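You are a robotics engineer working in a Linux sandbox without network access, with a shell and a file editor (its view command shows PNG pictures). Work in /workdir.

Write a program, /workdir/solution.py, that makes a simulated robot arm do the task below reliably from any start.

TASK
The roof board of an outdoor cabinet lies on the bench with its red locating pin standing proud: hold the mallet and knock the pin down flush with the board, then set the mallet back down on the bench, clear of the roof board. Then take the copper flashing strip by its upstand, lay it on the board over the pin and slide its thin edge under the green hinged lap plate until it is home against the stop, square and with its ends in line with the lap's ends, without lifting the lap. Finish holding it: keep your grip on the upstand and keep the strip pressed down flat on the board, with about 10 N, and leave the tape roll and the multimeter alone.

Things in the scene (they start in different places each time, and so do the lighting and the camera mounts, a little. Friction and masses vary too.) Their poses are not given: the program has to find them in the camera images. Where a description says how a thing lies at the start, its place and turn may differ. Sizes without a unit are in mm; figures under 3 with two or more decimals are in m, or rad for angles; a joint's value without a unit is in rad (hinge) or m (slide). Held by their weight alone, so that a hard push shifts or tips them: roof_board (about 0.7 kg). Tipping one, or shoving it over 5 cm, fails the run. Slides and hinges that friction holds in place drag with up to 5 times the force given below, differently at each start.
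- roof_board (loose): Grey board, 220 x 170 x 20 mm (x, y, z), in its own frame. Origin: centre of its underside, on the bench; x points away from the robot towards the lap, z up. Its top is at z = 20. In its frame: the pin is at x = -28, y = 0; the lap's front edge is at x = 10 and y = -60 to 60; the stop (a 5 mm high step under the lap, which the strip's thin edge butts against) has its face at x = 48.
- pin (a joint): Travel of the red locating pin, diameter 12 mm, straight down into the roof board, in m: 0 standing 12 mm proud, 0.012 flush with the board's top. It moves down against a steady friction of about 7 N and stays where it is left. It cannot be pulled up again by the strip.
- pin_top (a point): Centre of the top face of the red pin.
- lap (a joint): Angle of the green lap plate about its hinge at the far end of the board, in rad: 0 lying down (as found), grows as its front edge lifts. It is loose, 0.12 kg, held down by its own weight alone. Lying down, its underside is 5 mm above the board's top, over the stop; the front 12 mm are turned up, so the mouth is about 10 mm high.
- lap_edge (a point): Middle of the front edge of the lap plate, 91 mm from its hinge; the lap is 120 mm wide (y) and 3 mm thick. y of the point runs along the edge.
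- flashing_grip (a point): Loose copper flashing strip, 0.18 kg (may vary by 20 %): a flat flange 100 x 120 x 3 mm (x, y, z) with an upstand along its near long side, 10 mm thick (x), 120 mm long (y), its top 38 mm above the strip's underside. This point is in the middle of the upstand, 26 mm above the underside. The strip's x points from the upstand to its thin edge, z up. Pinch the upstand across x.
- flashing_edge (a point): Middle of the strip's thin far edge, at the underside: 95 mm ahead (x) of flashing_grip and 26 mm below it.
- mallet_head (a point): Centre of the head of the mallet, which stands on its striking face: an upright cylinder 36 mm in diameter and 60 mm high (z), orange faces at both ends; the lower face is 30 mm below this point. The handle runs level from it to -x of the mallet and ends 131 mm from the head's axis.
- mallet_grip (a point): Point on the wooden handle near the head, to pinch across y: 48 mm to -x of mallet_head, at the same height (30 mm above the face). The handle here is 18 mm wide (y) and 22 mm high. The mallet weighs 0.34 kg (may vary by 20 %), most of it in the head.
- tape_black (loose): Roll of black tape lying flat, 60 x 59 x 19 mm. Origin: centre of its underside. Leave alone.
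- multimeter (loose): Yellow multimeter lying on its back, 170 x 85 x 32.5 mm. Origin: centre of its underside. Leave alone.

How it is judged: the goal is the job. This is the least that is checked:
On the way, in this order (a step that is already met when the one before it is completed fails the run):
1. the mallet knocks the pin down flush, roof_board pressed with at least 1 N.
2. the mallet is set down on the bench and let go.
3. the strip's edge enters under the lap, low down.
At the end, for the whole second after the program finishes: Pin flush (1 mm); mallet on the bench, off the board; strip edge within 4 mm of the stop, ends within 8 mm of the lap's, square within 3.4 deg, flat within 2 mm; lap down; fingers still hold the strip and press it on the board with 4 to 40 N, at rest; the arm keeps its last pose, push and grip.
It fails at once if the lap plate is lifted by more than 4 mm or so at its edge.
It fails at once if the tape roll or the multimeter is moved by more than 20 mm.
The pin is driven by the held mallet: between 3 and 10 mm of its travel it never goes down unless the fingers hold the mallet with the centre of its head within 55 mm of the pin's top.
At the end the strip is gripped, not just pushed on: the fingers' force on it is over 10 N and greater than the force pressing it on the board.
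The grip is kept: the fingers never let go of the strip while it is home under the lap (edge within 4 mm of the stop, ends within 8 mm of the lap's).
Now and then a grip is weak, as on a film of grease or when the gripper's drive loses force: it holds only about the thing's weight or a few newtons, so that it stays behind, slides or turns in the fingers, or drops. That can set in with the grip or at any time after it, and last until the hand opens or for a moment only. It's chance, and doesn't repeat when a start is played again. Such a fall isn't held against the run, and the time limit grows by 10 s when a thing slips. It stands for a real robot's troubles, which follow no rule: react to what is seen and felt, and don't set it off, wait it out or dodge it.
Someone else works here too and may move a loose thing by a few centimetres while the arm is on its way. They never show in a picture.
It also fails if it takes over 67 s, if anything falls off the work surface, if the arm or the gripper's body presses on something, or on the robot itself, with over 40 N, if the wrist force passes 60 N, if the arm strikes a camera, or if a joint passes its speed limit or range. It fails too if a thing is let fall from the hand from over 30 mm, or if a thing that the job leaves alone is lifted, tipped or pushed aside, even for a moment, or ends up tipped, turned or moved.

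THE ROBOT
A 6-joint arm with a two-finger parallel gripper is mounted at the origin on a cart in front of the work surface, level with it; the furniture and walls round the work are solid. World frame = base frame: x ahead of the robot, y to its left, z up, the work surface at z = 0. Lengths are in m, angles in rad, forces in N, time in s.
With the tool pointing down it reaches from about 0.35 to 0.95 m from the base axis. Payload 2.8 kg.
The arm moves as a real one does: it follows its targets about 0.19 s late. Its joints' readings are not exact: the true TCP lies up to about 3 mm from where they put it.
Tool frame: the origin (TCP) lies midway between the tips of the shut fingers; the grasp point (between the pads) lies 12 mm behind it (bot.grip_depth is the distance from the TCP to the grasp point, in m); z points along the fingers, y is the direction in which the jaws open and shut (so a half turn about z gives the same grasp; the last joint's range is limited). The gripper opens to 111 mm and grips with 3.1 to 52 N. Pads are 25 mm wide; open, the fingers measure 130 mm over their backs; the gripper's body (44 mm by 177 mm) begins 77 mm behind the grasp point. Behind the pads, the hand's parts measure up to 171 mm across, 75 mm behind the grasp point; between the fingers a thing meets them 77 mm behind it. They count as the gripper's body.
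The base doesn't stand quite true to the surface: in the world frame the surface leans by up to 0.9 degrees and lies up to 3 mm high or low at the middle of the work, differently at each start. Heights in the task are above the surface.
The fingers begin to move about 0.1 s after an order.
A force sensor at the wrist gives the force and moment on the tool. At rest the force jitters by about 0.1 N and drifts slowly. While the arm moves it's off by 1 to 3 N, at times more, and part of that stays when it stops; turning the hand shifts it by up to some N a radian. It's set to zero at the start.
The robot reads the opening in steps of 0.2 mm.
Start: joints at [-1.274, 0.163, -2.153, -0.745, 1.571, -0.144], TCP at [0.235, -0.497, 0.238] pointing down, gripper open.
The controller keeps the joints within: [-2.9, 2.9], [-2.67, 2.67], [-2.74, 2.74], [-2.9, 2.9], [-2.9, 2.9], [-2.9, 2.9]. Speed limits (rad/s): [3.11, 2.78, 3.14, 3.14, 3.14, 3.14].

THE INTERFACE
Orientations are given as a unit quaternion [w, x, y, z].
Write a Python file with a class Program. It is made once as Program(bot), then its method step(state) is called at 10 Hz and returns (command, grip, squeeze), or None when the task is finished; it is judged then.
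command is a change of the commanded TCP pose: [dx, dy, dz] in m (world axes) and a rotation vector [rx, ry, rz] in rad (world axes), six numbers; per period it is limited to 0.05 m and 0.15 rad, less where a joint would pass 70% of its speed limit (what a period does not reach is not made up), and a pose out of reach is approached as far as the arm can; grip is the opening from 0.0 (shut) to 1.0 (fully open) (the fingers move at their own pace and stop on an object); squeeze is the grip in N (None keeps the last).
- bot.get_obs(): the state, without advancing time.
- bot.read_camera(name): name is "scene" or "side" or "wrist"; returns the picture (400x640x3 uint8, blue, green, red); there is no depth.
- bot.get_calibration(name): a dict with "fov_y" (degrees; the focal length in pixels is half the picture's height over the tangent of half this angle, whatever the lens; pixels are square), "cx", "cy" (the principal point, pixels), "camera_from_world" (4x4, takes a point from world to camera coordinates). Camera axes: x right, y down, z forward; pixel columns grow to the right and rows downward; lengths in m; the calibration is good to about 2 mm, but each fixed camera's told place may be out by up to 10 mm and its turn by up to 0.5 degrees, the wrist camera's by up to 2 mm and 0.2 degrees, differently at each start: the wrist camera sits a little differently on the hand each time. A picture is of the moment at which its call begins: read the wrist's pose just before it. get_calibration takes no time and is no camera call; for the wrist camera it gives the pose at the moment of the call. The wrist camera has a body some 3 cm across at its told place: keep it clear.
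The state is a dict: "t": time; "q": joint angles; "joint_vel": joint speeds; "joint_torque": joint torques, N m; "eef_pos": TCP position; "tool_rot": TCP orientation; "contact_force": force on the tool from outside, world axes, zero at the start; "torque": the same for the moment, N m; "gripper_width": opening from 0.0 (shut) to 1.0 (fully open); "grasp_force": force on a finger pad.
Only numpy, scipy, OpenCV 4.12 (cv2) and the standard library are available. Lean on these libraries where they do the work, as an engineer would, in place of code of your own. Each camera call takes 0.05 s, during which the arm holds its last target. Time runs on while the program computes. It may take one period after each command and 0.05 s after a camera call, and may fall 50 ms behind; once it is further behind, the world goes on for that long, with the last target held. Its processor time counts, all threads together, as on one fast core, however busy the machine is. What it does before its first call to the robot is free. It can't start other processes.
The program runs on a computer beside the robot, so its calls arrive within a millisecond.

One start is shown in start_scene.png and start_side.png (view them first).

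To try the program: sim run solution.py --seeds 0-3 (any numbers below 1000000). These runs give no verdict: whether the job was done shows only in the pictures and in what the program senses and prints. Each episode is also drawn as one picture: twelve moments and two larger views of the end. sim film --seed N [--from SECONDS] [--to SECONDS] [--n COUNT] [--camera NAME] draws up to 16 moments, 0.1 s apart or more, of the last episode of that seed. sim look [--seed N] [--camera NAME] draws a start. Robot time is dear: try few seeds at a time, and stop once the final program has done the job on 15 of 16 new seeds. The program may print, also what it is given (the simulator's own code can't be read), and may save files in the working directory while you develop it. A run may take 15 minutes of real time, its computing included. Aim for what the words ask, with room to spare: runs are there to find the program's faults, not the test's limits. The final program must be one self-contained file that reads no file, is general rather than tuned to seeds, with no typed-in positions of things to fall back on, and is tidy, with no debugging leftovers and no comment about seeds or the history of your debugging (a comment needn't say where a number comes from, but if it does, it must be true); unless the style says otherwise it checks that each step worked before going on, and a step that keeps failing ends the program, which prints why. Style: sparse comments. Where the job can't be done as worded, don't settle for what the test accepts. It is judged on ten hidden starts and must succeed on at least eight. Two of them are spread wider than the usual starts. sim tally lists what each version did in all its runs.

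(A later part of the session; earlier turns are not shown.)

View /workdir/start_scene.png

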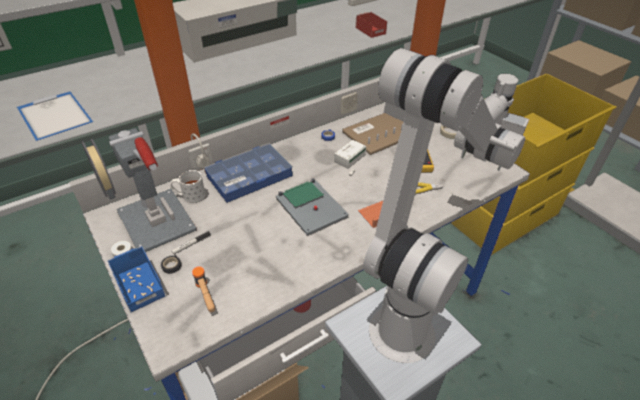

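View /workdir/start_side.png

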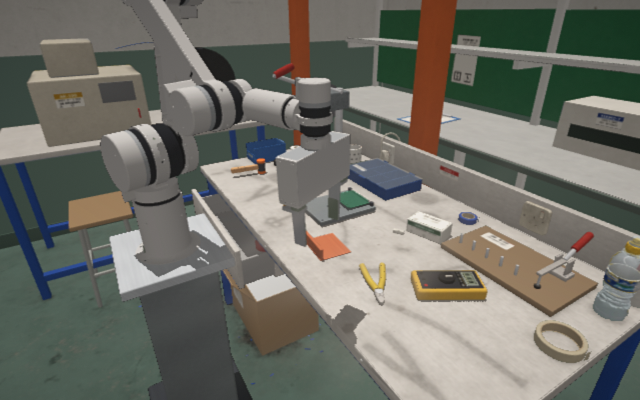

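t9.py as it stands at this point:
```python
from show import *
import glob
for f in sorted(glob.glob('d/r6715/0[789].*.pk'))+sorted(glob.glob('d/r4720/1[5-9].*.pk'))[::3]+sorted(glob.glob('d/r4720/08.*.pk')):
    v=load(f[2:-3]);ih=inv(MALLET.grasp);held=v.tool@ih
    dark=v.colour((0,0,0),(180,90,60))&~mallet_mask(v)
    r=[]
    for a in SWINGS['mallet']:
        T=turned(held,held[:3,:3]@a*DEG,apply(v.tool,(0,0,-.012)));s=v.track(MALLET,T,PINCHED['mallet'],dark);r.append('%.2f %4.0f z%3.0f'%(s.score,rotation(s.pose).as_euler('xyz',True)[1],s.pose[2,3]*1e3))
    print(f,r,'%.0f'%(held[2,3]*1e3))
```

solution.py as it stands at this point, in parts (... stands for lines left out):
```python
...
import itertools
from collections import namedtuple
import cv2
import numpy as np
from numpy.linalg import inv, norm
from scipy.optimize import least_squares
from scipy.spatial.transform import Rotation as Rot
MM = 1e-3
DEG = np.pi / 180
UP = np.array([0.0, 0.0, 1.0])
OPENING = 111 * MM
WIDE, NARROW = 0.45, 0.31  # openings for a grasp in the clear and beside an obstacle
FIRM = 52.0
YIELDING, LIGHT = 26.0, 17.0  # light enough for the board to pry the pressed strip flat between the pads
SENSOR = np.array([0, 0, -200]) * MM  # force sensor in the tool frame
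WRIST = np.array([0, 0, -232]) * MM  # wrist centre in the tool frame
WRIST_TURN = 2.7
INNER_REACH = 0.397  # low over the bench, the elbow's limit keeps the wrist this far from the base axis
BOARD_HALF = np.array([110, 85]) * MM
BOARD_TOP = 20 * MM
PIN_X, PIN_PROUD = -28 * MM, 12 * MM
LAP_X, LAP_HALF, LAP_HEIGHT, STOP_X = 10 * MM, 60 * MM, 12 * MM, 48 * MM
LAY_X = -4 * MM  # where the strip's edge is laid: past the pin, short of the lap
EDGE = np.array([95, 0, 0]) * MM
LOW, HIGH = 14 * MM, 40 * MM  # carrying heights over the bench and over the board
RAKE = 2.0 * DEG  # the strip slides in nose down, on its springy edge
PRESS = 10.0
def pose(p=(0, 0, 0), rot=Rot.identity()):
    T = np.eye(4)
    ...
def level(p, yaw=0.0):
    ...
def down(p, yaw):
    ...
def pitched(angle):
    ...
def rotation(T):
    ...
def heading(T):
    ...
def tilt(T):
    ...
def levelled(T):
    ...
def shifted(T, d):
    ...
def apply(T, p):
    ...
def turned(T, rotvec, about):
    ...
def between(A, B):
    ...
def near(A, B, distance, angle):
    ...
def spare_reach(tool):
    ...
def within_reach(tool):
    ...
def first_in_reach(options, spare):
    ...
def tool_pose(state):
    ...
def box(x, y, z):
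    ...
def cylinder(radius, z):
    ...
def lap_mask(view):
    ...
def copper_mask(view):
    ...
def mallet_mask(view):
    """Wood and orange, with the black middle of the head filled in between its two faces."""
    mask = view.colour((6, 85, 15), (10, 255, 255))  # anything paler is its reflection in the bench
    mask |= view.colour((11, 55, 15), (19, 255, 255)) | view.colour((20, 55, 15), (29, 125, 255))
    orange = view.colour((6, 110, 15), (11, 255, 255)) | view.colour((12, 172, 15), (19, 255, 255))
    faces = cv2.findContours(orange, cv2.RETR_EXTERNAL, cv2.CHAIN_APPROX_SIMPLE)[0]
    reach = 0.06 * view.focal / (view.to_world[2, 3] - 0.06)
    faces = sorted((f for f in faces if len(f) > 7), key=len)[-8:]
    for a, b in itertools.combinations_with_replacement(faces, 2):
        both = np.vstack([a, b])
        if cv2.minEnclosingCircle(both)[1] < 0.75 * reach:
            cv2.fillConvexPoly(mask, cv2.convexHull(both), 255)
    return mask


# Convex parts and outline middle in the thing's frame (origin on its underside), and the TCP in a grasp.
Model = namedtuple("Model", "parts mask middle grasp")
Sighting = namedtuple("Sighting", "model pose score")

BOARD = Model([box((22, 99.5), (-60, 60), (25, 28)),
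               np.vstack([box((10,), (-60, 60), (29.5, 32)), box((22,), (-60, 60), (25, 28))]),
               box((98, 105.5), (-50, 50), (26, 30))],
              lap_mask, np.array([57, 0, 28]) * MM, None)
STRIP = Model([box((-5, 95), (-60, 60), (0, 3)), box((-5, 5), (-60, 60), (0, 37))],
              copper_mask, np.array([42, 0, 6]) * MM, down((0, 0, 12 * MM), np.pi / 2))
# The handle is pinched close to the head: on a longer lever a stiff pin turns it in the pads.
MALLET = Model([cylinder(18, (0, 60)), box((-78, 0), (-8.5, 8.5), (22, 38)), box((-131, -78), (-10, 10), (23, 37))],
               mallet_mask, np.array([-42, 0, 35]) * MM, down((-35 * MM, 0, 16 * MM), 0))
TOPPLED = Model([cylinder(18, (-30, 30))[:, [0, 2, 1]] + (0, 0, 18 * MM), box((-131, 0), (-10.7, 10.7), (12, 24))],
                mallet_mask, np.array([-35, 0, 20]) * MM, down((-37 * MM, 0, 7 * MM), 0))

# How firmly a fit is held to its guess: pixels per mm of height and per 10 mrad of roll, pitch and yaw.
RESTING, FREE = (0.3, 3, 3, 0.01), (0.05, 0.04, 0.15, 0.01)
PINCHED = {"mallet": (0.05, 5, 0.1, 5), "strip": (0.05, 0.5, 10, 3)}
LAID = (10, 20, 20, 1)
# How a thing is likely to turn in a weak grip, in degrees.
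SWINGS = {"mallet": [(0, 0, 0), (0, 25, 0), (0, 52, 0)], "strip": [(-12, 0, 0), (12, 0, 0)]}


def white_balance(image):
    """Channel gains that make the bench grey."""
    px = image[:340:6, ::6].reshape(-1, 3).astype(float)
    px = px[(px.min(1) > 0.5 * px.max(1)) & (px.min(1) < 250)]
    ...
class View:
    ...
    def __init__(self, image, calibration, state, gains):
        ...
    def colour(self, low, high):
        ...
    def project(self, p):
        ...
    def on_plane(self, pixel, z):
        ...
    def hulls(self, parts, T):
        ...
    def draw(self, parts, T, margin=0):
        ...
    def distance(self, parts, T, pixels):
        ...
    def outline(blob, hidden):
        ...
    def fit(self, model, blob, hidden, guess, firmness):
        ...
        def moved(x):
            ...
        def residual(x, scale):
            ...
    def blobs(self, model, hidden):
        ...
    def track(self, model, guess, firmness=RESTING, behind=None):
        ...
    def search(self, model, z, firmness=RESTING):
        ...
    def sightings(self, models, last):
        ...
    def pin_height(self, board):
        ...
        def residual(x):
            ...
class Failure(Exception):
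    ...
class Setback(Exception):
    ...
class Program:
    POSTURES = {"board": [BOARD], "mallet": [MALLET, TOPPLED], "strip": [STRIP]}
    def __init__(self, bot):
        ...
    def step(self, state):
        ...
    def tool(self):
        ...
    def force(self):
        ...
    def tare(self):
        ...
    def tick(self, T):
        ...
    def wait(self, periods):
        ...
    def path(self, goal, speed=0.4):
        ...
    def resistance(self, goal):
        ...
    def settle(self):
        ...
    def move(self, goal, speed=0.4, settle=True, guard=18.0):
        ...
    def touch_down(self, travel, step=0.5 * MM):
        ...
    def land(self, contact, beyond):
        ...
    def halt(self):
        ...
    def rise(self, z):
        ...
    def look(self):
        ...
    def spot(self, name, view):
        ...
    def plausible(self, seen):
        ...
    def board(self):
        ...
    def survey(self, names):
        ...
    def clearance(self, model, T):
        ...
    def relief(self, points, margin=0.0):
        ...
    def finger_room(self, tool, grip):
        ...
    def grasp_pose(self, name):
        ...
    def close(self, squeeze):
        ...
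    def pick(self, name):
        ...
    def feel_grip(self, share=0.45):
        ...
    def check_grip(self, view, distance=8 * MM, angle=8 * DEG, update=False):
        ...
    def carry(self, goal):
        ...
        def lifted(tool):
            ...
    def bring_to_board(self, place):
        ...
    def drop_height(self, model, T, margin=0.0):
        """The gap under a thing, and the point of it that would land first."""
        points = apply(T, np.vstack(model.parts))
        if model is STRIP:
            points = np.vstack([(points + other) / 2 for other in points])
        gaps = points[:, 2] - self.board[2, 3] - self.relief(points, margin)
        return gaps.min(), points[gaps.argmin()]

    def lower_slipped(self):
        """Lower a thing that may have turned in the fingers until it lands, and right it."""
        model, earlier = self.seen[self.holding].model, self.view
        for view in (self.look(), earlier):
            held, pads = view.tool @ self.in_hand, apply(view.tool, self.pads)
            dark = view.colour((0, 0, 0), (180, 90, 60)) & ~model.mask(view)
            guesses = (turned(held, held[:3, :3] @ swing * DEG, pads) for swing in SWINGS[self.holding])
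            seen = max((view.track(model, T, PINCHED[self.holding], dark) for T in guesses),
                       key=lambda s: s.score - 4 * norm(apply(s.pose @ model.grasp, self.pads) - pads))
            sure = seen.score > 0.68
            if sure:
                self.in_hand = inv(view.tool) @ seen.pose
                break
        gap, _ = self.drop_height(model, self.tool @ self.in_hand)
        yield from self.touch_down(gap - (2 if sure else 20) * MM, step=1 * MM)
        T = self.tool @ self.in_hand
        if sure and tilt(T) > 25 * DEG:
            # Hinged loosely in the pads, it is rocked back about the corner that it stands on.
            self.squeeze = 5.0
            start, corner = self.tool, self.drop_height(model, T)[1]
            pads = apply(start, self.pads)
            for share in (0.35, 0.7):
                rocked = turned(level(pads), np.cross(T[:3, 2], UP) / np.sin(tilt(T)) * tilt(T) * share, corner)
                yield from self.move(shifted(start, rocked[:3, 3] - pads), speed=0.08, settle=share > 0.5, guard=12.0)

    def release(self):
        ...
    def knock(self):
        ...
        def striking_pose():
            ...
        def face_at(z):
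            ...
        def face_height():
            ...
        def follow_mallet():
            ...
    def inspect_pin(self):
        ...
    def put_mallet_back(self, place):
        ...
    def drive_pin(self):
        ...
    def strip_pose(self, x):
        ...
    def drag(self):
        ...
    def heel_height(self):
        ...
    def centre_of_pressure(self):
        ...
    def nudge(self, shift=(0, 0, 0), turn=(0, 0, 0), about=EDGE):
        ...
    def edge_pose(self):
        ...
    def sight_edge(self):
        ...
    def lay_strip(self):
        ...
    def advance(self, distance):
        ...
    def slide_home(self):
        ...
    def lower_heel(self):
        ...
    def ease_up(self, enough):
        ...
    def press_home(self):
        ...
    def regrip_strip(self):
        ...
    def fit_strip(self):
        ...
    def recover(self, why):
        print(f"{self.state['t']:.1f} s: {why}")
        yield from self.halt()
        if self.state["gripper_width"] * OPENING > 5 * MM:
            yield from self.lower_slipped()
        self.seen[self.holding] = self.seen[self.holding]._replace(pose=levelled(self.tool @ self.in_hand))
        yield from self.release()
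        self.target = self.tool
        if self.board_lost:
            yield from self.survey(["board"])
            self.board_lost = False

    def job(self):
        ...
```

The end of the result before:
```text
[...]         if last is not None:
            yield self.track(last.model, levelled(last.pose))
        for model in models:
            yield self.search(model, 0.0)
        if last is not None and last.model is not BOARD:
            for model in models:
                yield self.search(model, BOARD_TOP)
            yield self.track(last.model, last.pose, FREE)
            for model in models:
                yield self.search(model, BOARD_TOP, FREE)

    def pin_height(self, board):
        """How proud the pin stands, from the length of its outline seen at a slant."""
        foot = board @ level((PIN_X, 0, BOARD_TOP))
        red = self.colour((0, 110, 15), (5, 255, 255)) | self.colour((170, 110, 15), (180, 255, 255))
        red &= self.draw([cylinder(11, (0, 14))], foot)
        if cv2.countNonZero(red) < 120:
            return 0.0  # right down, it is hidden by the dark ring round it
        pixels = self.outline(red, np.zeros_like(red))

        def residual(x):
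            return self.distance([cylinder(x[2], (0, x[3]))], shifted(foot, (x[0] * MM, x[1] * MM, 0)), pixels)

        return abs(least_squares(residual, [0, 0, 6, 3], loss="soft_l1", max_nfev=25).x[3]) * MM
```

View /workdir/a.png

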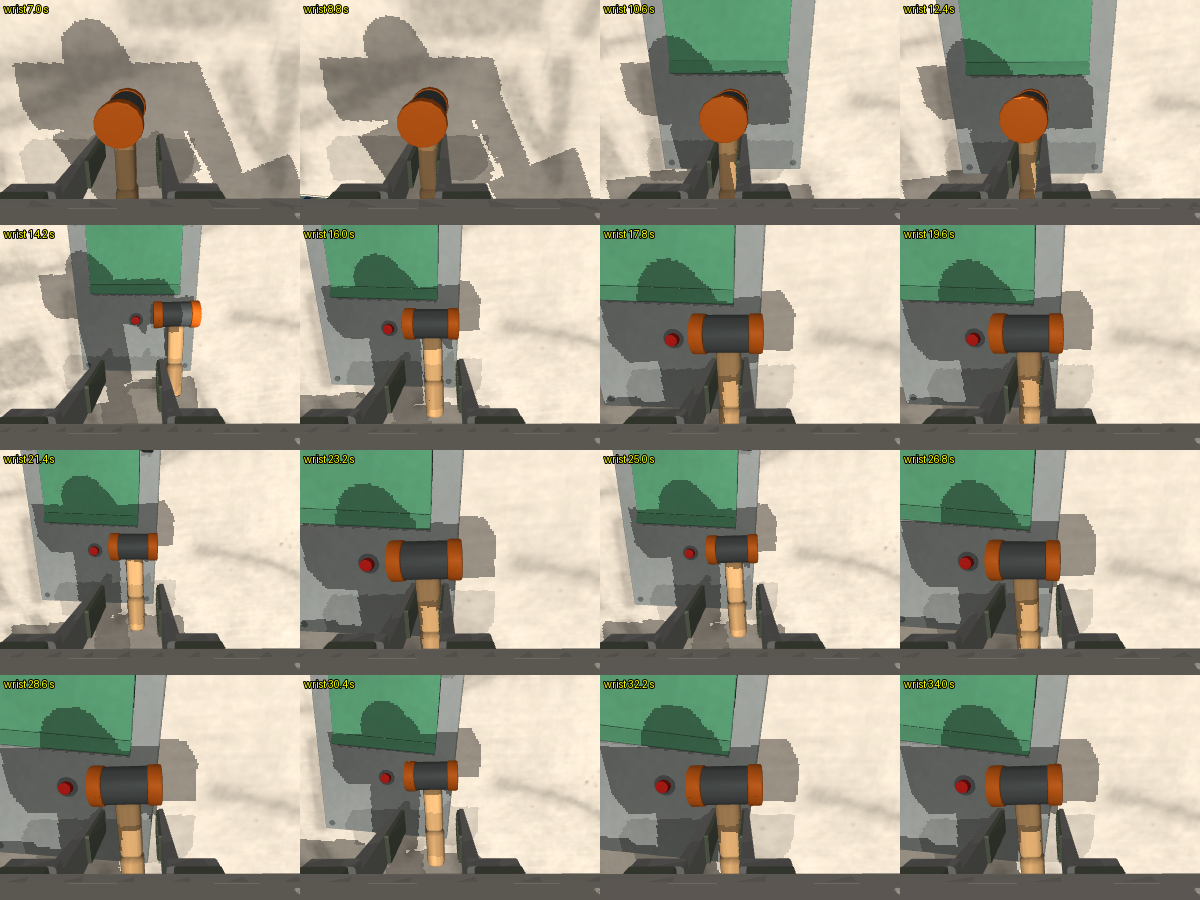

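```bash
cd /workdir && sim film --seed 508 --from 10.4 --to 14.2 --n 16 --camera wrist; cp $(ls -t pics/part_*_508.png | head -1) a.png;  sim film --seed 508 --from 15.8 --to 21.8 --n 16 --camera wrist; cp $(ls -t pics/part_*_508.png | head -1) b.png
```

View /workdir/a.png

View /workdir/b.png

```text
picture: /workdir/pics/part_5_508.png
picture: /workdir/pics/part_6_508.png
```

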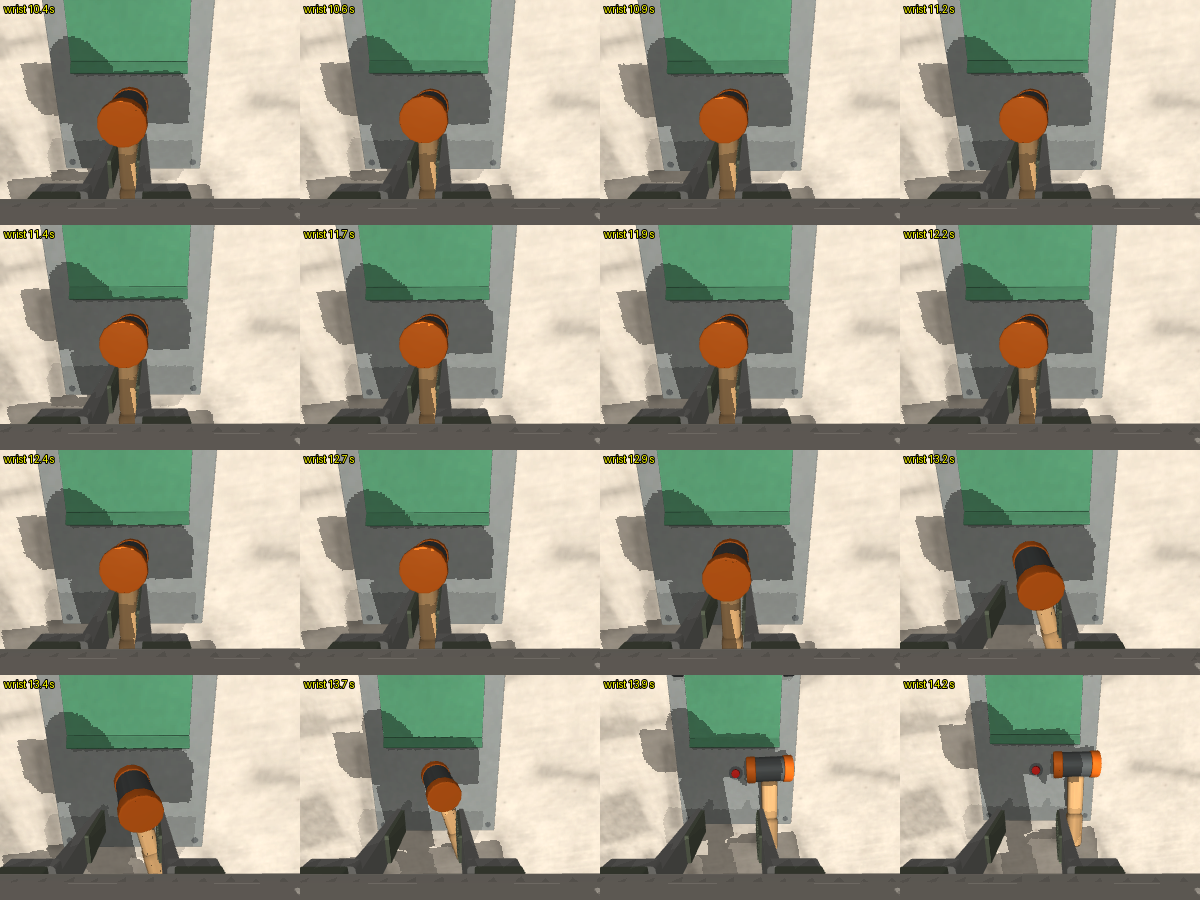

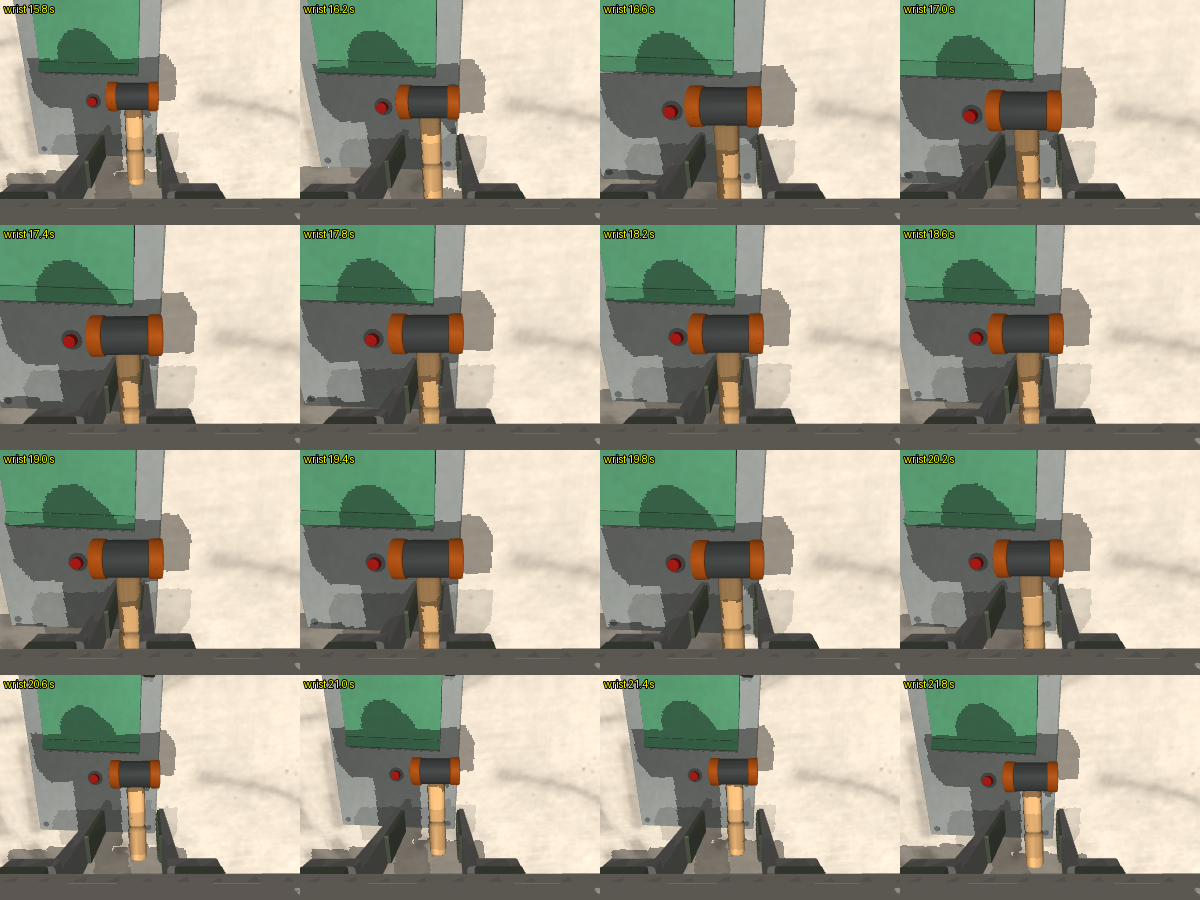

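```bash
cd /workdir && cat > inj2.py <<'E'
class _Any(dict):
    def get(s,k,d=None): return [('knock/knock/land',.1,99,12,False)]
INJECT=_Any()
STOP_AT=30
E
cat solution.py inj2.py dev.py > run.py; sim run run.py --seeds 508
```

```text
seed 508: ran (31.4 s)
  peaks (forces smoothed over 0.04 s; joint_speed as a share of its limit): {'wrist_N': 18.75, 'joint_speed': 0.4}; upsets: ['mallet was moved 34 mm at 3.9 s']
  printed:
    d/r2667
    INJECT 10.5 ('knock/knock/land', 0.1, 99, 12, False)
    12.0 s: the grip on the mallet gave way
    knocked t 22.6 flush-vision -0.7 force 20.6 proud -1.54
    pin seen 0.00 at 24.1
seed 508 drawn, picture: /workdir/pics/film_99_508.png
1 run
```

```bash
cd /workdir && awk '$1+0>=10.3 && $1+0<=18.5 {p=1} $1+0>18.5{p=0} p' d/r2667/log.txt | sed -E 's/M \[[^]]*\]//' | cut -c1-200; sim film --seed 508 --from 10.4 --to 19 --n 16 --camera wrist; cp $(ls -t pics/part_*_508.png | head -1) a.png
```

View /workdir/a.png

```text
10.35 drive_pin/knock/knock/land/move cmd [532.09  74.22  52.07] err [-0.63 -0.6   3.29] F [0. 0. 0.]  g 52 17.7 proud 12.00
10.50 drive_pin/knock/knock/land/move cmd [531.75  75.34  49.36] err [ 0.43 -2.07  6.15] F [-0.26  0.03  0.46]  g 52 17.7 proud 12.00
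10.60 drive_pin/knock/knock/land/move cmd [531.75  75.34  49.36] err [-0.19 -2.07  4.43] F [ 0.57  0.4  -0.05]  g 12 17.9 proud 12.00
10.70 drive_pin/knock/knock/land/move cmd [531.75  75.34  49.36] err [-1.39 -2.06  0.95] F [-0.58 -0.27 -0.59]  g 12 17.9 proud 12.00
10.80 drive_pin/knock/knock/land/move cmd [531.75  75.34  49.36] err [-1.15 -2.07 -0.65] F [-0.58 -0.14 -0.02]  g 12 17.9 proud 12.00
10.90 drive_pin/knock/knock/land/touch_down cmd [531.75  75.34  48.86] err [-0.72 -2.08 -0.16] F [0. 0. 0.]  g 12 17.9 proud 12.00
11.00 drive_pin/knock/knock/land/touch_down cmd [531.75  75.34  48.36] err [-0.31 -2.09  0.76] F [-0.28  0.12  0.27]  g 12 17.9 proud 12.00
11.10 drive_pin/knock/knock/land/touch_down cmd [531.75  75.34  47.86] err [ 0.05 -2.09  1.62] F [-0.45 -0.18  0.56]  g 12 17.9 proud 12.00
11.20 drive_pin/knock/knock/land/touch_down cmd [531.75  75.34  47.36] err [ 0.41 -2.1   2.37] F [-0.18  0.31  0.01]  g 12 17.9 proud 12.00
11.30 drive_pin/knock/knock/land/touch_down cmd [531.75  75.34  46.86] err [ 0.27 -1.8   2.24] F [-0.15 -0.06 -0.32]  g 12 17.9 proud 12.00
11.40 drive_pin/knock/knock/land/touch_down cmd [531.75  75.34  46.36] err [-0.05 -1.02  1.87] F [-0.4   0.03 -0.41]  g 12 17.9 proud 12.00
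11.50 drive_pin/knock/knock/land/touch_down cmd [531.75  75.34  45.86] err [-0.18 -0.63  1.73] F [-0.57 -0.3   0.2 ]  g 12 17.9 proud 12.00
11.60 drive_pin/knock/knock/land/touch_down cmd [531.75  75.34  45.36] err [-0.22 -0.44  1.76] F [-0.68 -0.05 -0.15]  g 12 17.9 proud 12.00
11.70 drive_pin/knock/knock/land/touch_down cmd [531.75  75.34  44.86] err [-0.06 -0.36  1.87] F [-0.2   0.12  0.04]  g 12 17.9 proud 12.00
11.80 drive_pin/knock/knock/land/touch_down cmd [531.75  75.34  44.36] err [ 0.5  -0.36  2.16] F [-0.27  0.54 -0.11]  g 12 17.9 proud 12.00
11.90 drive_pin/knock/knock cmd [531.75  75.34  47.33] err [ 0.6  -0.38 -1.16] F [-1.5   0.29  3.48]  g 12 17.9 proud 12.00
12.00 drive_pin/recover/halt cmd [532.14  75.15  46.69] err [ 0.38 -0.19 -0.64] F [-3.21  0.44  8.56]  g 12 17.9
12.10 drive_pin/recover/halt cmd [532.14  75.15  46.69] err [ 0.4  -0.21 -0.61] F [-3.05  0.54  8.23]  g 12 17.9
12.20 drive_pin/recover/halt cmd [532.14  75.15  46.69] err [ 0.38 -0.21 -0.65] F [-3.17  0.7   8.26]  g 12 17.9
12.30 drive_pin/recover/halt cmd [532.14  75.15  46.69] err [ 0.39 -0.27 -0.65] F [-2.86  0.71  8.22]  g 12 17.9
12.40 drive_pin/recover/halt cmd [532.14  75.15  46.69] err [ 0.41 -0.22 -0.61] F [-3.12  0.48  8.14]  g 12 17.9
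12.50 drive_pin/recover/lower_slipped/touch_down cmd [532.52  74.92  45.06] err [0. 0. 1.] F [0. 0. 0.]  g 12 17.9
12.65 drive_pin/recover/lower_slipped/touch_down cmd [532.52  74.92  44.06] err [ 0.03 -0.03  2.  ] F [0.01 0.24 0.2 ]  g 12 17.9
12.75 drive_pin/recover/lower_slipped/touch_down cmd [532.52  74.92  43.06] err [-0.01  0.01  3.  ] F [0.18 0.13 0.08]  g 12 17.9
12.85 drive_pin/recover/lower_slipped/touch_down cmd [532.52  74.92  42.06] err [ 0.14 -0.01  4.09] F [ 2.18  0.12 -5.39]  g 12 17.9
12.95 drive_pin/recover/release cmd [532.52  74.92  42.06] err [ 0.44 -0.    3.85] F [-1.02 -0.08  3.02]  g 12 17.9
13.05 drive_pin/recover/release cmd [532.52  74.92  42.06] err [ 0.6  -0.01  3.1 ] F [-0.17  0.03  3.09]  g 52 17.7
13.15 drive_pin/recover/release cmd [532.52  74.92  42.06] err [-0.04 -0.03  1.7 ] F [ 2.88 -0.38 -5.55]  g 0 25.4
13.25 drive_pin/recover/release cmd [532.52  74.92  42.06] err [-0.32 -0.06  1.15] F [ 2.87 -0.67 -5.71]  g 0 37.1
13.35 drive_pin/pick/rise/move cmd [532.21  74.86  47.03] err [ 0.    0.   -3.83] F [ 2.64 -0.58 -5.54]  g 0 47.5
13.45 drive_pin/pick/rise/move cmd [532.21  74.86  57.77] err [ -0.05  -0.01 -14.6 ] F [ 2.77 -0.48 -5.57]  g 0 49.7
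13.55 drive_pin/pick/rise/move cmd [532.21  74.86  73.29] err [  0.11   0.01 -29.77] F [ 3.35 -0.53 -6.45]  g 0 50.0
13.65 drive_pin/pick/rise/move cmd [532.21  74.86  90.52] err [ -0.93   0.02 -43.33] F [ 2.39  1.28 -7.2 ]  g 0 50.0
13.75 drive_pin/pick/rise/move cmd [532.21  74.86 106.04] err [  0.18  -0.01 -46.16] F [ 1.47 -0.03 -4.55]  g 0 50.0
13.85 drive_pin/pick/rise/move cmd [532.21  74.86 116.78] err [  0.92   0.03 -40.56] F [ 2.94 -0.65 -6.46]  g 0 50.0
13.95 drive_pin/pick/rise/move cmd [532.21  74.86 120.62] err [  0.5   -0.   -28.12] F [ 3.14 -0.52 -5.84]  g 0 50.0
14.05 drive_pin/pick/move cmd [532.7   73.81 120.62] err [  0.73   1.03 -13.42] F [ 1.97 -0.45 -6.6 ]  g 0 50.0
14.15 drive_pin/pick/move cmd [533.19  72.76 120.62] err [ 0.59  2.08 -3.85] F [ 2.71  0.09 -4.86]  g 0 50.0
14.25 drive_pin/pick/move cmd [533.19  72.76 120.62] err [-0.1   2.09 -1.08] F [ 2.92  0.03 -6.1 ]  g 0 50.0
14.35 drive_pin/pick/move cmd [533.19  72.76 120.62] err [-0.67  2.11 -1.41] F [ 3.25 -0.19 -6.02]  g 0 50.0
14.45 drive_pin/pick/move cmd [533.19  72.76 120.62] err [-0.77  2.37 -1.51] F [ 2.88 -0.44 -6.25]  g 0 50.0
   SPOT mallet True 0.96 [568.36  67.49  29.77] [-0.01  0.06 -7.82] 
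14.55 drive_pin/pick/move cmd [533.2   72.75 119.34] err [-0.7   2.22  0.11] F [ 3.11  0.15 -5.68]  g 0 50.0
14.70 drive_pin/pick/move cmd [533.23  72.72 115.6 ] err [-0.32  0.88  4.54] F [ 2.78  0.11 -5.35]  g 0 50.0
14.80 drive_pin/pick/move cmd [533.27  72.68 109.66] err [-0.24  0.39 10.52] F [ 2.7  -0.43 -5.46]  g 0 50.0
14.90 drive_pin/pick/move cmd [533.32  72.63 101.91] err [-0.06  0.13 18.15] F [ 2.15 -0.28 -5.21]  g 0 50.0
15.00 drive_pin/pick/move cmd [533.38  72.57  92.88] err [ 2.18  0.06 25.32] F [ 2.22 -0.38 -4.79]  g 0 50.0
15.10 drive_pin/pick/move cmd [533.44  72.51  83.2 ] err [ 3.37  0.04 28.08] F [ 1.32 -0.46 -6.06]  g 0 50.0
15.20 drive_pin/pick/move cmd [533.51  72.44  73.51] err [ 3.    0.   28.01] F [ 1.98 -0.47 -4.16]  g 0 50.0
15.30 drive_pin/pick/move cmd [533.57  72.38  64.49] err [ 1.41 -0.02 26.33] F [ 2.07 -0.44 -4.93]  g 0 50.0
15.40 drive_pin/pick/move cmd [533.62  72.33  56.74] err [ 1.02  0.01 24.15] F [ 2.05 -1.11 -5.56]  g 0 50.0
15.50 drive_pin/pick/move cmd [533.66  72.29  50.79] err [ 0.91 -0.   20.65] F [ 2.21  0.19 -5.58]  g 0 50.0
15.60 drive_pin/pick/move cmd [533.68  72.27  47.05] err [ 0.44 -0.05 15.6 ] F [ 3.37 -0.08 -5.95]  g 0 50.0
15.70 drive_pin/pick/move cmd [533.69  72.26  45.77] err [ 0.02 -0.08  9.57] F [ 2.83 -0.   -5.14]  g 0 50.0
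15.80 drive_pin/pick/move cmd [533.69  72.26  45.77] err [-0.27 -0.1   4.25] F [ 1.78 -0.54 -5.3 ]  g 0 50.0
15.90 drive_pin/pick/move cmd [533.69  72.26  45.77] err [-0.37 -0.12  1.31] F [ 2.52 -0.27 -5.66]  g 0 50.0
16.00 drive_pin/pick/move cmd [533.69  72.26  45.77] err [-0.2  -0.15  0.49] F [ 2.78 -0.61 -5.66]  g 0 50.0
   SPOT mallet True 0.96 [568.03  67.9   28.77] [ 0.15  0.11 -7.93] 
16.10 drive_pin/pick/close cmd [533.69  72.26  45.77] err [ 0.11 -0.13  0.69] F [ 2.71 -0.17 -5.86]  g 0 50.0
16.25 drive_pin/pick/close cmd [533.69  72.26  45.77] err [ 0.24 -0.17  0.82] F [ 2.66 -0.42 -5.61]  g 0 50.0
16.35 drive_pin/pick/close cmd [533.69  72.26  45.77] err [ 0.27 -0.09  0.83] F [ 2.64 -0.38 -5.27]  g 0 42.4
16.45 drive_pin/pick/close cmd [533.69  72.26  45.77] err [-0.01 -0.11  0.28] F [ 2.42 -0.26 -5.63]  g 0 30.5
16.55 drive_pin/pick/close cmd [533.69  72.26  45.77] err [-0.16  0.12 -0.11] F [ 3.67  1.16 -8.1 ]  g 20 18.6
16.65 drive_pin/pick/close cmd [533.69  72.26  45.77] err [-0.2   0.06 -0.17] F [ 2.87 -0.63 -5.78]  g 51 17.9
   HELD 0.93 [ 0.33 -1.58 -1.82] [ 0.14 -0.62  0.06] world [568.14  66.32  26.95] [ 0.2  -0.52 -7.75]
16.75 drive_pin/pick/move cmd [533.69  72.26  49.27] err [-0.18  0.08 -3.64] F [ 2.76 -0.59 -5.64]  g 51 17.9
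16.90 drive_pin/pick/move cmd [533.69  72.26  56.27] err [ -0.2    0.09 -10.68] F [ 2.55 -0.61 -5.85]  g 51 17.9
17.00 drive_pin/pick/move cmd [533.69  72.26  59.77] err [ -0.19   0.08 -14.06] F [ 2.63 -0.21 -8.61]  g 51 17.9
17.10 drive_pin/pick/move cmd [533.69  72.26  59.77] err [ -0.98   0.1  -11.93] F [ 3.14  0.48 -9.23]  g 51 17.9
17.20 drive_pin/pick/move cmd [533.69  72.26  59.77] err [ 0.3   0.11 -4.96] F [ 3.06  0.44 -8.48]  g 51 17.9
17.30 drive_pin/pick/move cmd [533.69  72.26  59.77] err [1.73 0.07 0.5 ] F [ 3.43 -0.7  -7.52]  g 51 17.9
   HELD 0.94 [-0.02  0.06  0.21] [0.13 0.12 0.06] world [569.71  66.37  42.59] [ 0.36 -0.66 -7.69]
17.40 drive_pin/knock/knock/bring_to_board/carry cmd [533.51  72.64  56.84] err [ 1.5  -0.3   4.05] F [ 2.72 -0.11 -8.73]  g 51 17.9 proud 12.00
17.55 drive_pin/knock/knock/bring_to_board/carry cmd [533.06  73.57  56.82] err [ 0.78 -1.23  3.3 ] F [ 2.67 -0.31 -8.36]  g 51 17.9 proud 12.00
17.65 drive_pin/knock/knock/bring_to_board/carry cmd [532.62  74.5   56.81] err [ 1.21 -2.16  3.32] F [ 2.51 -0.61 -8.33]  g 51 17.9 proud 12.00
   HELD 0.94 [0.06 0.04 0.09] [0.12 0.02 0.06] world [568.12  66.29  40.85] [ 0.43 -0.37 -7.74]
17.75 drive_pin/knock/knock/bring_to_board/carry cmd [532.44  74.88  56.8 ] err [ 1.   -2.58  2.43] F [ 2.65 -0.51 -8.45]  g 51 17.9 proud 12.00
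17.90 drive_pin/knock/knock/bring_to_board/carry cmd [532.44  74.88  56.8 ] err [ 0.31 -3.3   0.57] F [ 3.08 -0.31 -8.57]  g 51 17.9 proud 12.00
18.00 drive_pin/knock/knock/bring_to_board/carry cmd [532.44  74.88  56.8 ] err [ 0.15 -3.42  0.03] F [ 2.74 -0.82 -8.44]  g 51 17.9 proud 12.00
   HELD 0.94 [0.06 0.04 0.11] [0.12 0.02 0.06] world [567.21  66.2   38.52] [ 0.16 -0.42 -8.16]
   HELD 0.94 [0.03 0.07 0.11] [0.11 0.08 0.06] world [567.16  66.79  38.56] [ 0.14 -0.38 -8.12]
   SPOT board True 0.98 [587.08  65.83  -1.66] [-0.    0.01 -8.11] 
18.10 drive_pin/knock/knock/move cmd [532.54  74.93  54.37] err [ 0.04 -2.38  2.47] F [ 2.21 -0.67 -8.15]  g 51 17.9 proud 12.00
18.30 drive_pin/knock/knock/move cmd [532.63  74.98  51.94] err [-0.07 -0.78  5.02] F [ 2.36 -0.57 -8.65]  g 51 17.9 proud 12.00
18.40 drive_pin/knock/knock/move cmd [532.63  74.98  51.94] err [ 0.11 -0.45  4.27] F [ 2.22 -0.3  -8.21]  g 51 17.9 proud 12.00
18.50 drive_pin/knock/knock/move cmd [532.63  74.98  51.94] err [-0.14 -0.24  1.98] F [ 2.17 -0.51 -8.23]  g 51 17.9 proud 12.00
picture: /workdir/pics/part_7_508.png
```

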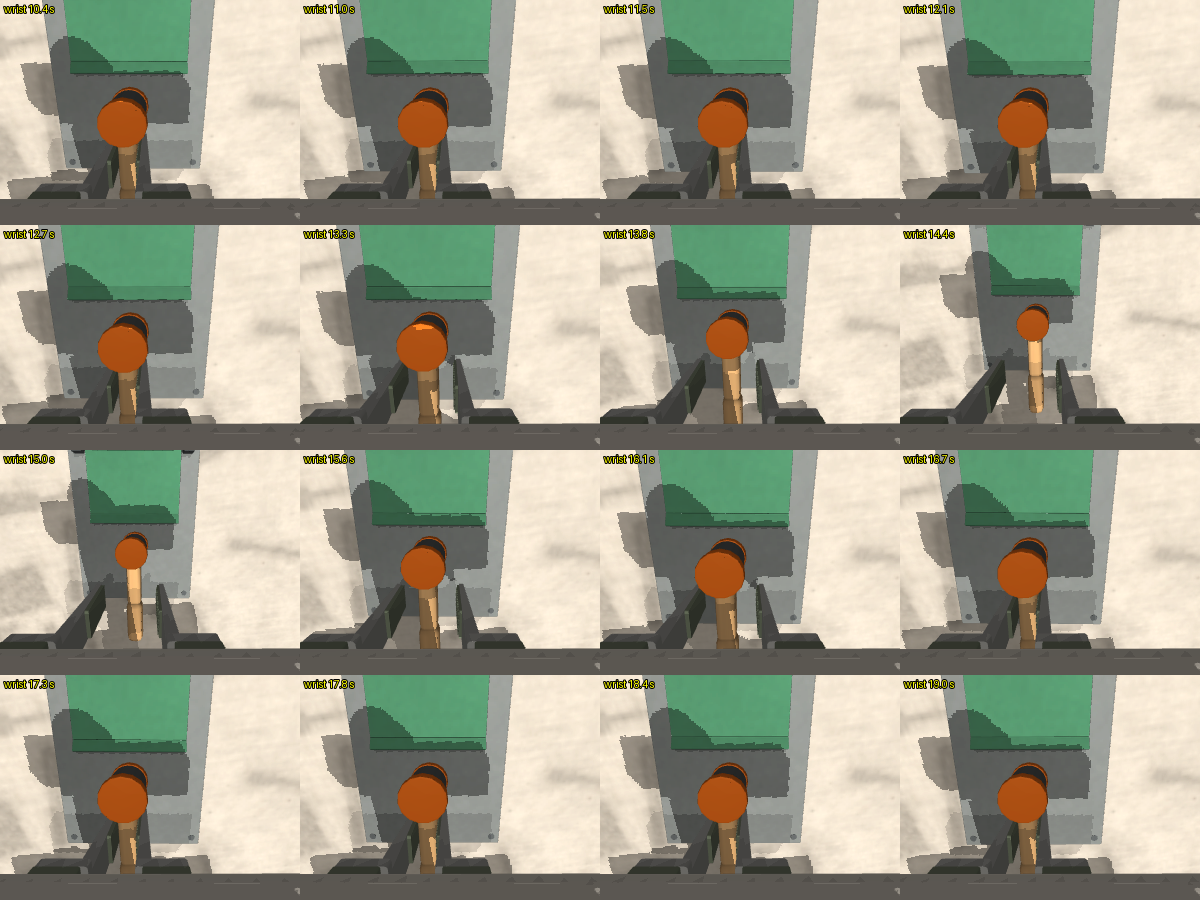

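```bash
cd /workdir && cat > inj3.py <<'E'
class _Any(dict):
    def get(s,k,d=None): return [('knock/knock/land',.1,99,12,False)]
INJECT=_Any()
STOP_AT=27
_P=Program
class Program(_P):
    first=True
    def release(s):
        if s.first:
            s.first=False
            yield from s.move(shifted(s.target,np.array([0.003,-0.007,0.002])))
        yield from super().release()
E
cat solution.py inj3.py dev.py > run.py; sim run run.py --seeds 508;  awk '$1+0>=13 {p=1} p' d/r2667/log.txt | sed -E 's/M \[[^]]*\]//' | cut -c1-200 | grep -B1 "SPOT\|HELD\|LOST"
```

```text
seed 508: ran (28.34 s, 0.09 s of it while the program computed)
  peaks (forces smoothed over 0.04 s; joint_speed as a share of its limit): {'wrist_N': 9.62, 'joint_speed': 0.35}; upsets: ['mallet was moved 34 mm at 3.9 s']
  printed:
    d/r2667
    INJECT 10.5 ('knock/knock/land', 0.1, 99, 12, False)
    12.0 s: the grip on the mallet gave way
    19.0 s: the mallet slipped in the fingers
seed 508 drawn, picture: /workdir/pics/film_100_508.png
1 run
14.95 drive_pin/pick/move cmd [533.19  72.76 120.62] err [ 0.29 -4.6  -0.21] F [ 2.97 -1.06 -5.52]  g 0 50.0
   SPOT mallet True 0.93 [555.68  41.96  15.89] [  0.05  -0.02 -61.64] TOPPLED
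--
16.79 drive_pin/pick/move/settle cmd [538.09  74.51 109.25] err [0.08 0.09 2.7 ] F [ 2.04 -0.34 -6.  ]  g 0 50.0
   SPOT mallet True 0.94 [555.12  44.4   17.62] [ -0.01   0.03 -60.81] TOPPLED
--
18.34 drive_pin/pick/move cmd [537.08  76.7   34.25] err [-0.66 -0.22  1.44] F [ 2.73 -0.22 -5.96]  g 0 50.0
   SPOT mallet True 0.96 [554.81  44.65  17.21] [  0.02  -0.04 -60.99] TOPPLED
--
18.89 drive_pin/pick/close cmd [537.08  76.7   34.25] err [-0.62 -0.28  0.85] F [ 2.66 -0.74 -3.26]  g 52 21.4
   LOST 0.97 [ 1.28 -1.78  0.07] [ 0.42 -1.69  1.56]
--
21.09 drive_pin/pick/move cmd [531.95  81.52 109.25] err [ 4.33 -0.74  1.78] F [-0.02  1.07 -2.91]  g 0 50.0
   SPOT mallet True 0.89 [553.75  42.58  17.73] [  0.    -0.03 -59.21] TOPPLED
--
22.64 drive_pin/pick/move cmd [534.81  74.36  34.25] err [-1.13  0.01  0.7 ] F [ 0.12  0.3  -3.16]  g 0 50.0
   SPOT mallet True 0.96 [553.52  43.08  17.1 ] [  0.    -0.04 -59.24] TOPPLED
--
23.19 drive_pin/pick/close cmd [534.81  74.36  34.25] err [ 0.57 -0.    0.84] F [ 0.11 -0.17 -1.53]  g 52 21.4
   HELD 0.95 [ 2.16 -1.2   0.26] [ 0.04 -5.71  0.22] world [553.63  40.63  17.36] [  0.11  -5.76 -59.  ]
--
23.84 drive_pin/pick/move cmd [534.81  74.36  48.25] err [3.1  0.   1.62] F [ 0.8   0.53 -4.65]  g 52 21.4
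   HELD 0.95 [-0.13  0.04 -0.08] [0.06 0.49 0.19] world [556.18  40.77  33.05] [  0.46  -5.45 -58.84]
--
24.19 drive_pin/knock/knock/bring_to_board/carry cmd [532.7   71.8   56.62] err [ 3.14  2.54 -5.3 ] F [ 0.48  1.21 -6.81]  g 52 21.4 proud 12.00
   HELD 0.96 [-0.26  0.1  -0.05] [0.06 0.39 0.14] world [555.12  41.09  37.88] [  0.17  -4.76 -56.45]
--
24.54 drive_pin/knock/knock/bring_to_board/carry cmd [527.6   65.62  57.88] err [6.19 5.3  0.58] F [-0.27  1.45 -6.69]  g 52 21.4 proud 12.00
   HELD 0.96 [-0.21  0.11 -0.04] [0.06 0.2  0.14] world [557.7   41.74  39.7 ] [ -0.24  -3.83 -43.86]
--
24.89 drive_pin/knock/knock/bring_to_board/carry cmd [522.5   59.44  58.87] err [4.77 5.19 0.19] F [ 0.29  0.87 -5.27]  g 52 21.4 proud 12.00
   HELD 0.96 [-0.32  0.05 -0.23] [0.06 1.   0.16] world [557.16  45.17  38.71] [ -0.41  -1.09 -25.19]
--
25.24 drive_pin/knock/knock/bring_to_board/carry cmd [520.39  56.88  59.17] err [-0.44  2.71 -0.36] F [ 0.42 -0.15 -6.34]  g 52 21.4 proud 12.00
   HELD 0.96 [-0.22  0.1  -0.27] [0.05 0.77 0.14] world [553.71  49.97  37.4 ] [  0.15   0.24 -11.28]
--
25.59 drive_pin/knock/knock/bring_to_board/carry/settle cmd [520.39  56.88  59.17] err [-1.67  0.54  0.  ] F [ 0.48  1.1  -5.83]  g 52 21.4 proud 12.00
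   HELD 0.96 [-0.28  0.08 -0.29] [0.05 0.87 0.15] world [555.42  50.31  38.42] [ 0.18  0.4  -8.01]
   SPOT board True 0.98 [587.    65.83  -1.58] [ 0.    0.03 -8.02]
```

```bash
cd /workdir && ls d/r2667/*.pk | tail -16 | xargs -n1 basename | tr '\n' ' '; cat > t9.py <<'E'
import pickle,glob
from solution import *
np.set_printoptions(precision=2,suppress=True)
def V(t):
    f=min(glob.glob('d/r2667/*.pk'),key=lambda f:abs(float(f[8:-3])-t));return View(*pickle.load(open(f,'rb')))
P=lambda T:'%s %s'%(T[:3,3]*1e3,rotation(T).as_euler('xyz',True))
for t,p,y in((19.0,(554.81,44.65,17.21),-60.99),(23.3,(553.52,43.08,17.1),-59.24)):
    v=V(t);e=level(np.array(p)*MM,y*DEG)
    e=level(e[:3,3],heading(v.tool))
    for f in (FREE,(0.05,5,0.1,5),(0.05,5,0.5,5),(0.05,5,1,5),(0.05,5,2,5),(0.05,5,1,1),(0.05,1,1,1)):
        s=v.track(TOPPLED,e,f);print(t,f,round(s.score,2),P(inv(e)@s.pose))
E
python3 t9.py; grep -n PINCHED solution.py
```

```text
10.35.pk 12.50.pk 15.05.pk 16.89.pk 18.44.pk 18.99.pk 19.54.pk 21.19.pk 22.74.pk 23.29.pk 23.94.pk 24.29.pk 24.64.pk 24.99.pk 25.34.pk 25.69.pk 19.0 (0.05, 0.04, 0.15, 0.01) 0.97 [ 1.27 -1.72  0.07] [ 0.36 -1.72  1.57]
19.0 (0.05, 5, 0.1, 5) 0.92 [ 3.1  -1.81  0.12] [ 0.06 -8.18  0.25]
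19.0 (0.05, 5, 0.5, 5) 0.9 [ 1.61 -1.92 -0.01] [ 0.04 -3.07  0.4 ]
19.0 (0.05, 5, 1, 5) 0.88 [ 0.96 -1.92 -0.01] [ 0.05 -0.73  0.39]
19.0 (0.05, 5, 2, 5) 0.87 [ 0.76 -1.91 -0.02] [ 0.05 -0.14  0.38]
19.0 (0.05, 5, 1, 1) 0.96 [ 0.83 -1.94  0.13] [ 0.   -0.16  1.64]
19.0 (0.05, 1, 1, 1) 0.96 [ 0.83 -1.92  0.12] [ 0.06 -0.17  1.64]
23.3 (0.05, 0.04, 0.15, 0.01) 0.97 [ 1.01 -1.01  0.18] [ 0.44 -1.67  1.14]
23.3 (0.05, 5, 0.1, 5) 0.94 [ 2.15 -1.19  0.28] [ 0.05 -5.71  0.23]
23.3 (0.05, 5, 0.5, 5) 0.94 [ 1.26 -1.24  0.11] [ 0.03 -2.63  0.33]
23.3 (0.05, 5, 1, 5) 0.92 [ 0.74 -1.25  0.09] [ 0.04 -0.75  0.34]
23.3 (0.05, 5, 2, 5) 0.91 [ 0.56 -1.25  0.09] [ 0.04 -0.13  0.34]
23.3 (0.05, 5, 1, 1) 0.97 [ 0.57 -1.27  0.27] [ 0.   -0.04  1.26]
23.3 (0.05, 1, 1, 1) 0.97 [ 0.57 -1.25  0.26] [ 0.04 -0.04  1.25]
158:PINCHED = {"mallet": (0.05, 5, 0.1, 5), "strip": (0.05, 0.5, 10, 3)}
569:        seen = view.track(model, expected, PINCHED[self.holding], lap_mask(view) if model is STRIP else None)
628:            seen = max((view.track(model, T, PINCHED[self.holding], dark) for T in guesses),
```

```bash
cd /workdir && python3 - <<'E'
s=open('solution.py').read()
def rep(a,b):
    global s
    assert s.count(a)==1,a
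    s=s.replace(a,b)
rep('''PINCHED = {"mallet": (0.05, 5, 0.1, 5), "strip": (0.05, 0.5, 10, 3)}
''','')
rep('''# How firmly a fit is held to its guess: pixels per mm of height and per 10 mrad of roll, pitch and yaw.
RESTING, FREE = (0.3, 3, 3, 0.01), (0.05, 0.04, 0.15, 0.01)
LAID = (10, 20, 20, 1)
''','')
rep('''# Convex parts and outline middle in the thing's frame (origin on its underside), and the TCP in a grasp.
Model = namedtuple("Model", "parts mask middle grasp")
''','''# How firmly a fit is held to its guess: pixels per mm of height and per 10 mrad of roll, pitch and yaw.
RESTING, FREE, LAID = (0.3, 3, 3, 0.01), (0.05, 0.04, 0.15, 0.01), (10, 20, 20, 1)

# Convex parts, outline middle and grasp in the thing's frame (origin on its underside); its fit's firmness when held.
Model = namedtuple("Model", "parts mask middle grasp pinched")
''')
rep("np.array([57, 0, 28]) * MM, None)","np.array([57, 0, 28]) * MM, None, None)")
rep("down((0, 0, 12 * MM), np.pi / 2))","down((0, 0, 12 * MM), np.pi / 2), (0.05, 0.5, 10, 3))")
rep("down((-35 * MM, 0, 16 * MM), 0))","down((-35 * MM, 0, 16 * MM), 0), (0.05, 5, 0.1, 5))")
rep("down((-37 * MM, 0, 7 * MM), 0))","down((-37 * MM, 0, 7 * MM), 0), (0.05, 5, 1, 1))")
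s=s.replace("PINCHED[self.holding]","model.pinched")
rep('''    def lower_slipped(self):
''','''    def leave_pin(self):
        """Draw the mallet off the pin, where it would topple if let go, and down to the board."""
        T = levelled(self.tool @ self.in_hand)
        x, y, z = apply(inv(T) @ self.board, (PIN_X, 0, BOARD_TOP))
        if self.pin_proud > 2 * MM and -20 * MM < x < 26 * MM and abs(y) < 36 * MM:
            clear = shifted(self.tool, T[:3, :3] @ (x - 30 * MM, 0, 1 * MM))
            if (yield from self.move(clear, speed=0.1, settle=False, guard=12.0)):
                yield from self.move(shifted(clear, UP * (z + 1 * MM)), speed=0.05, guard=8.0)

    def lower_slipped(self):
''')
rep('''        if self.state["gripper_width"] * OPENING > 5 * MM:
            yield from self.lower_slipped()
''','''        for step in (self.leave_pin, self.lower_slipped):
            if self.state["gripper_width"] * OPENING > 5 * MM:
                yield from step()
''')
open('solution.py','w').write(s)
E
python3 -m pyflakes solution.py; awk 'length>120' solution.py; sed -n 138,164p solution.py
cat >> inj3.py <<'E'
    def leave_pin(s):
        yield from s.wait(0)
STOP_AT=34
E
cat solution.py inj3.py dev.py > run.py; sim run run.py --seeds 508
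cat > inj2.py <<'E'
class _Any(dict):
    def get(s,k,d=None): return [('knock/knock/land',.1,99,3.2,False)] if k=='2667' else [('knock/knock/land/touch_down',1.3,99,4,True)] if k=='8953' else [('knock/knock/land/touch_down',1.2,99,8,False)]
INJECT=_Any()
STOP_AT=33
E
sed -i 's/if k==/if k[1:]==/g' inj2.py
cat solution.py inj2.py dev.py > run.py; sim run run.py --seeds 508,511,515
```

```text


# How firmly a fit is held to its guess: pixels per mm of height and per 10 mrad of roll, pitch and yaw.
RESTING, FREE, LAID = (0.3, 3, 3, 0.01), (0.05, 0.04, 0.15, 0.01), (10, 20, 20, 1)

# Convex parts, outline middle and grasp in the thing's frame (origin on its underside); its fit's firmness when held.
Model = namedtuple("Model", "parts mask middle grasp pinched")
Sighting = namedtuple("Sighting", "model pose score")

BOARD = Model([box((22, 99.5), (-60, 60), (25, 28)),
               np.vstack([box((10,), (-60, 60), (29.5, 32)), box((22,), (-60, 60), (25, 28))]),
               box((98, 105.5), (-50, 50), (26, 30))],
              lap_mask, np.array([57, 0, 28]) * MM, None, None)
STRIP = Model([box((-5, 95), (-60, 60), (0, 3)), box((-5, 5), (-60, 60), (0, 37))],
              copper_mask, np.array([42, 0, 6]) * MM, down((0, 0, 12 * MM), np.pi / 2), (0.05, 0.5, 10, 3))
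# The handle is pinched close to the head: on a longer lever a stiff pin turns it in the pads.
MALLET = Model([cylinder(18, (0, 60)), box((-78, 0), (-8.5, 8.5), (22, 38)), box((-131, -78), (-10, 10), (23, 37))],
               mallet_mask, np.array([-42, 0, 35]) * MM, down((-35 * MM, 0, 16 * MM), 0), (0.05, 5, 0.1, 5))
TOPPLED = Model([cylinder(18, (-30, 30))[:, [0, 2, 1]] + (0, 0, 18 * MM), box((-131, 0), (-10.7, 10.7), (12, 24))],
                mallet_mask, np.array([-35, 0, 20]) * MM, down((-37 * MM, 0, 7 * MM), 0), (0.05, 5, 1, 1))

# How a thing is likely to turn in a weak grip, in degrees.
SWINGS = {"mallet": [(0, 0, 0), (0, 25, 0), (0, 52, 0)], "strip": [(-12, 0, 0), (12, 0, 0)]}


def white_balance(image):
    """Channel gains that make the bench grey."""
seed 508: ran (35.38 s, 0.07 s of it while the program computed)
  peaks (forces smoothed over 0.04 s; joint_speed as a share of its limit): {'wrist_N': 20.86, 'joint_speed': 0.35}; upsets: ['mallet was moved 34 mm at 3.9 s']
  printed:
    d/r2667
    INJECT 10.5 ('knock/knock/land', 0.1, 99, 12, False)
    12.0 s: the grip on the mallet gave way
    knocked t 26.9 flush-vision -0.8 force 20.9 proud -0.70
    pin seen 0.07 at 28.2
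seed 508 drawn, picture: /workdir/pics/film_101_508.png
1 run
seed 508: ran (34.45 s)
  peaks (forces smoothed over 0.04 s; joint_speed as a share of its limit): {'wrist_N': 9.41, 'joint_speed': 0.53}; upsets: ['mallet was moved 34 mm at 3.9 s']
  printed:
    d/r2667
    INJECT 10.5 ('knock/knock/land', 0.1, 99, 3.2, False)
    11.4 s: the grip on the mallet gave way
    knocked t 23.4 flush-vision 2.4 force 11.4 proud -1.97
    pin seen 0.99 at 24.9
seed 511: ran (34.39 s, 0.09 s of it while the program computed)
  peaks (forces smoothed over 0.04 s; joint_speed as a share of its limit): {'wrist_N': 20.09, 'joint_speed': 0.51}
  printed:
    d/r8953
    INJECT 10.5 ('knock/knock/land/touch_down', 1.3, 99, 4, True)
    11.0 s: the mallet slipped in the fingers
    knocked t 22.1 flush-vision -0.1 force 20.6 proud 0.31
    pin seen 0.76 at 23.6
seed 515: ran (34.33 s, 0.07 s of it while the program computed)
  peaks (forces smoothed over 0.04 s; joint_speed as a share of its limit): {'wrist_N': 24.65, 'joint_speed': 0.39}
  printed:
    d/r5631
    INJECT 11.2 ('knock/knock/land/touch_down', 1.2, 99, 8, False)
    11.3 s: the grip on the mallet gave way
    knocked t 23.2 flush-vision -0.3 force 22.5 proud -0.26
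    pin seen 0.00 at 24.7
seed 508 drawn, picture: /workdir/pics/film_104_508.png
seed 511 drawn, picture: /workdir/pics/film_104_511.png
seed 515 drawn, picture: /workdir/pics/film_104_515.png
3 run
```

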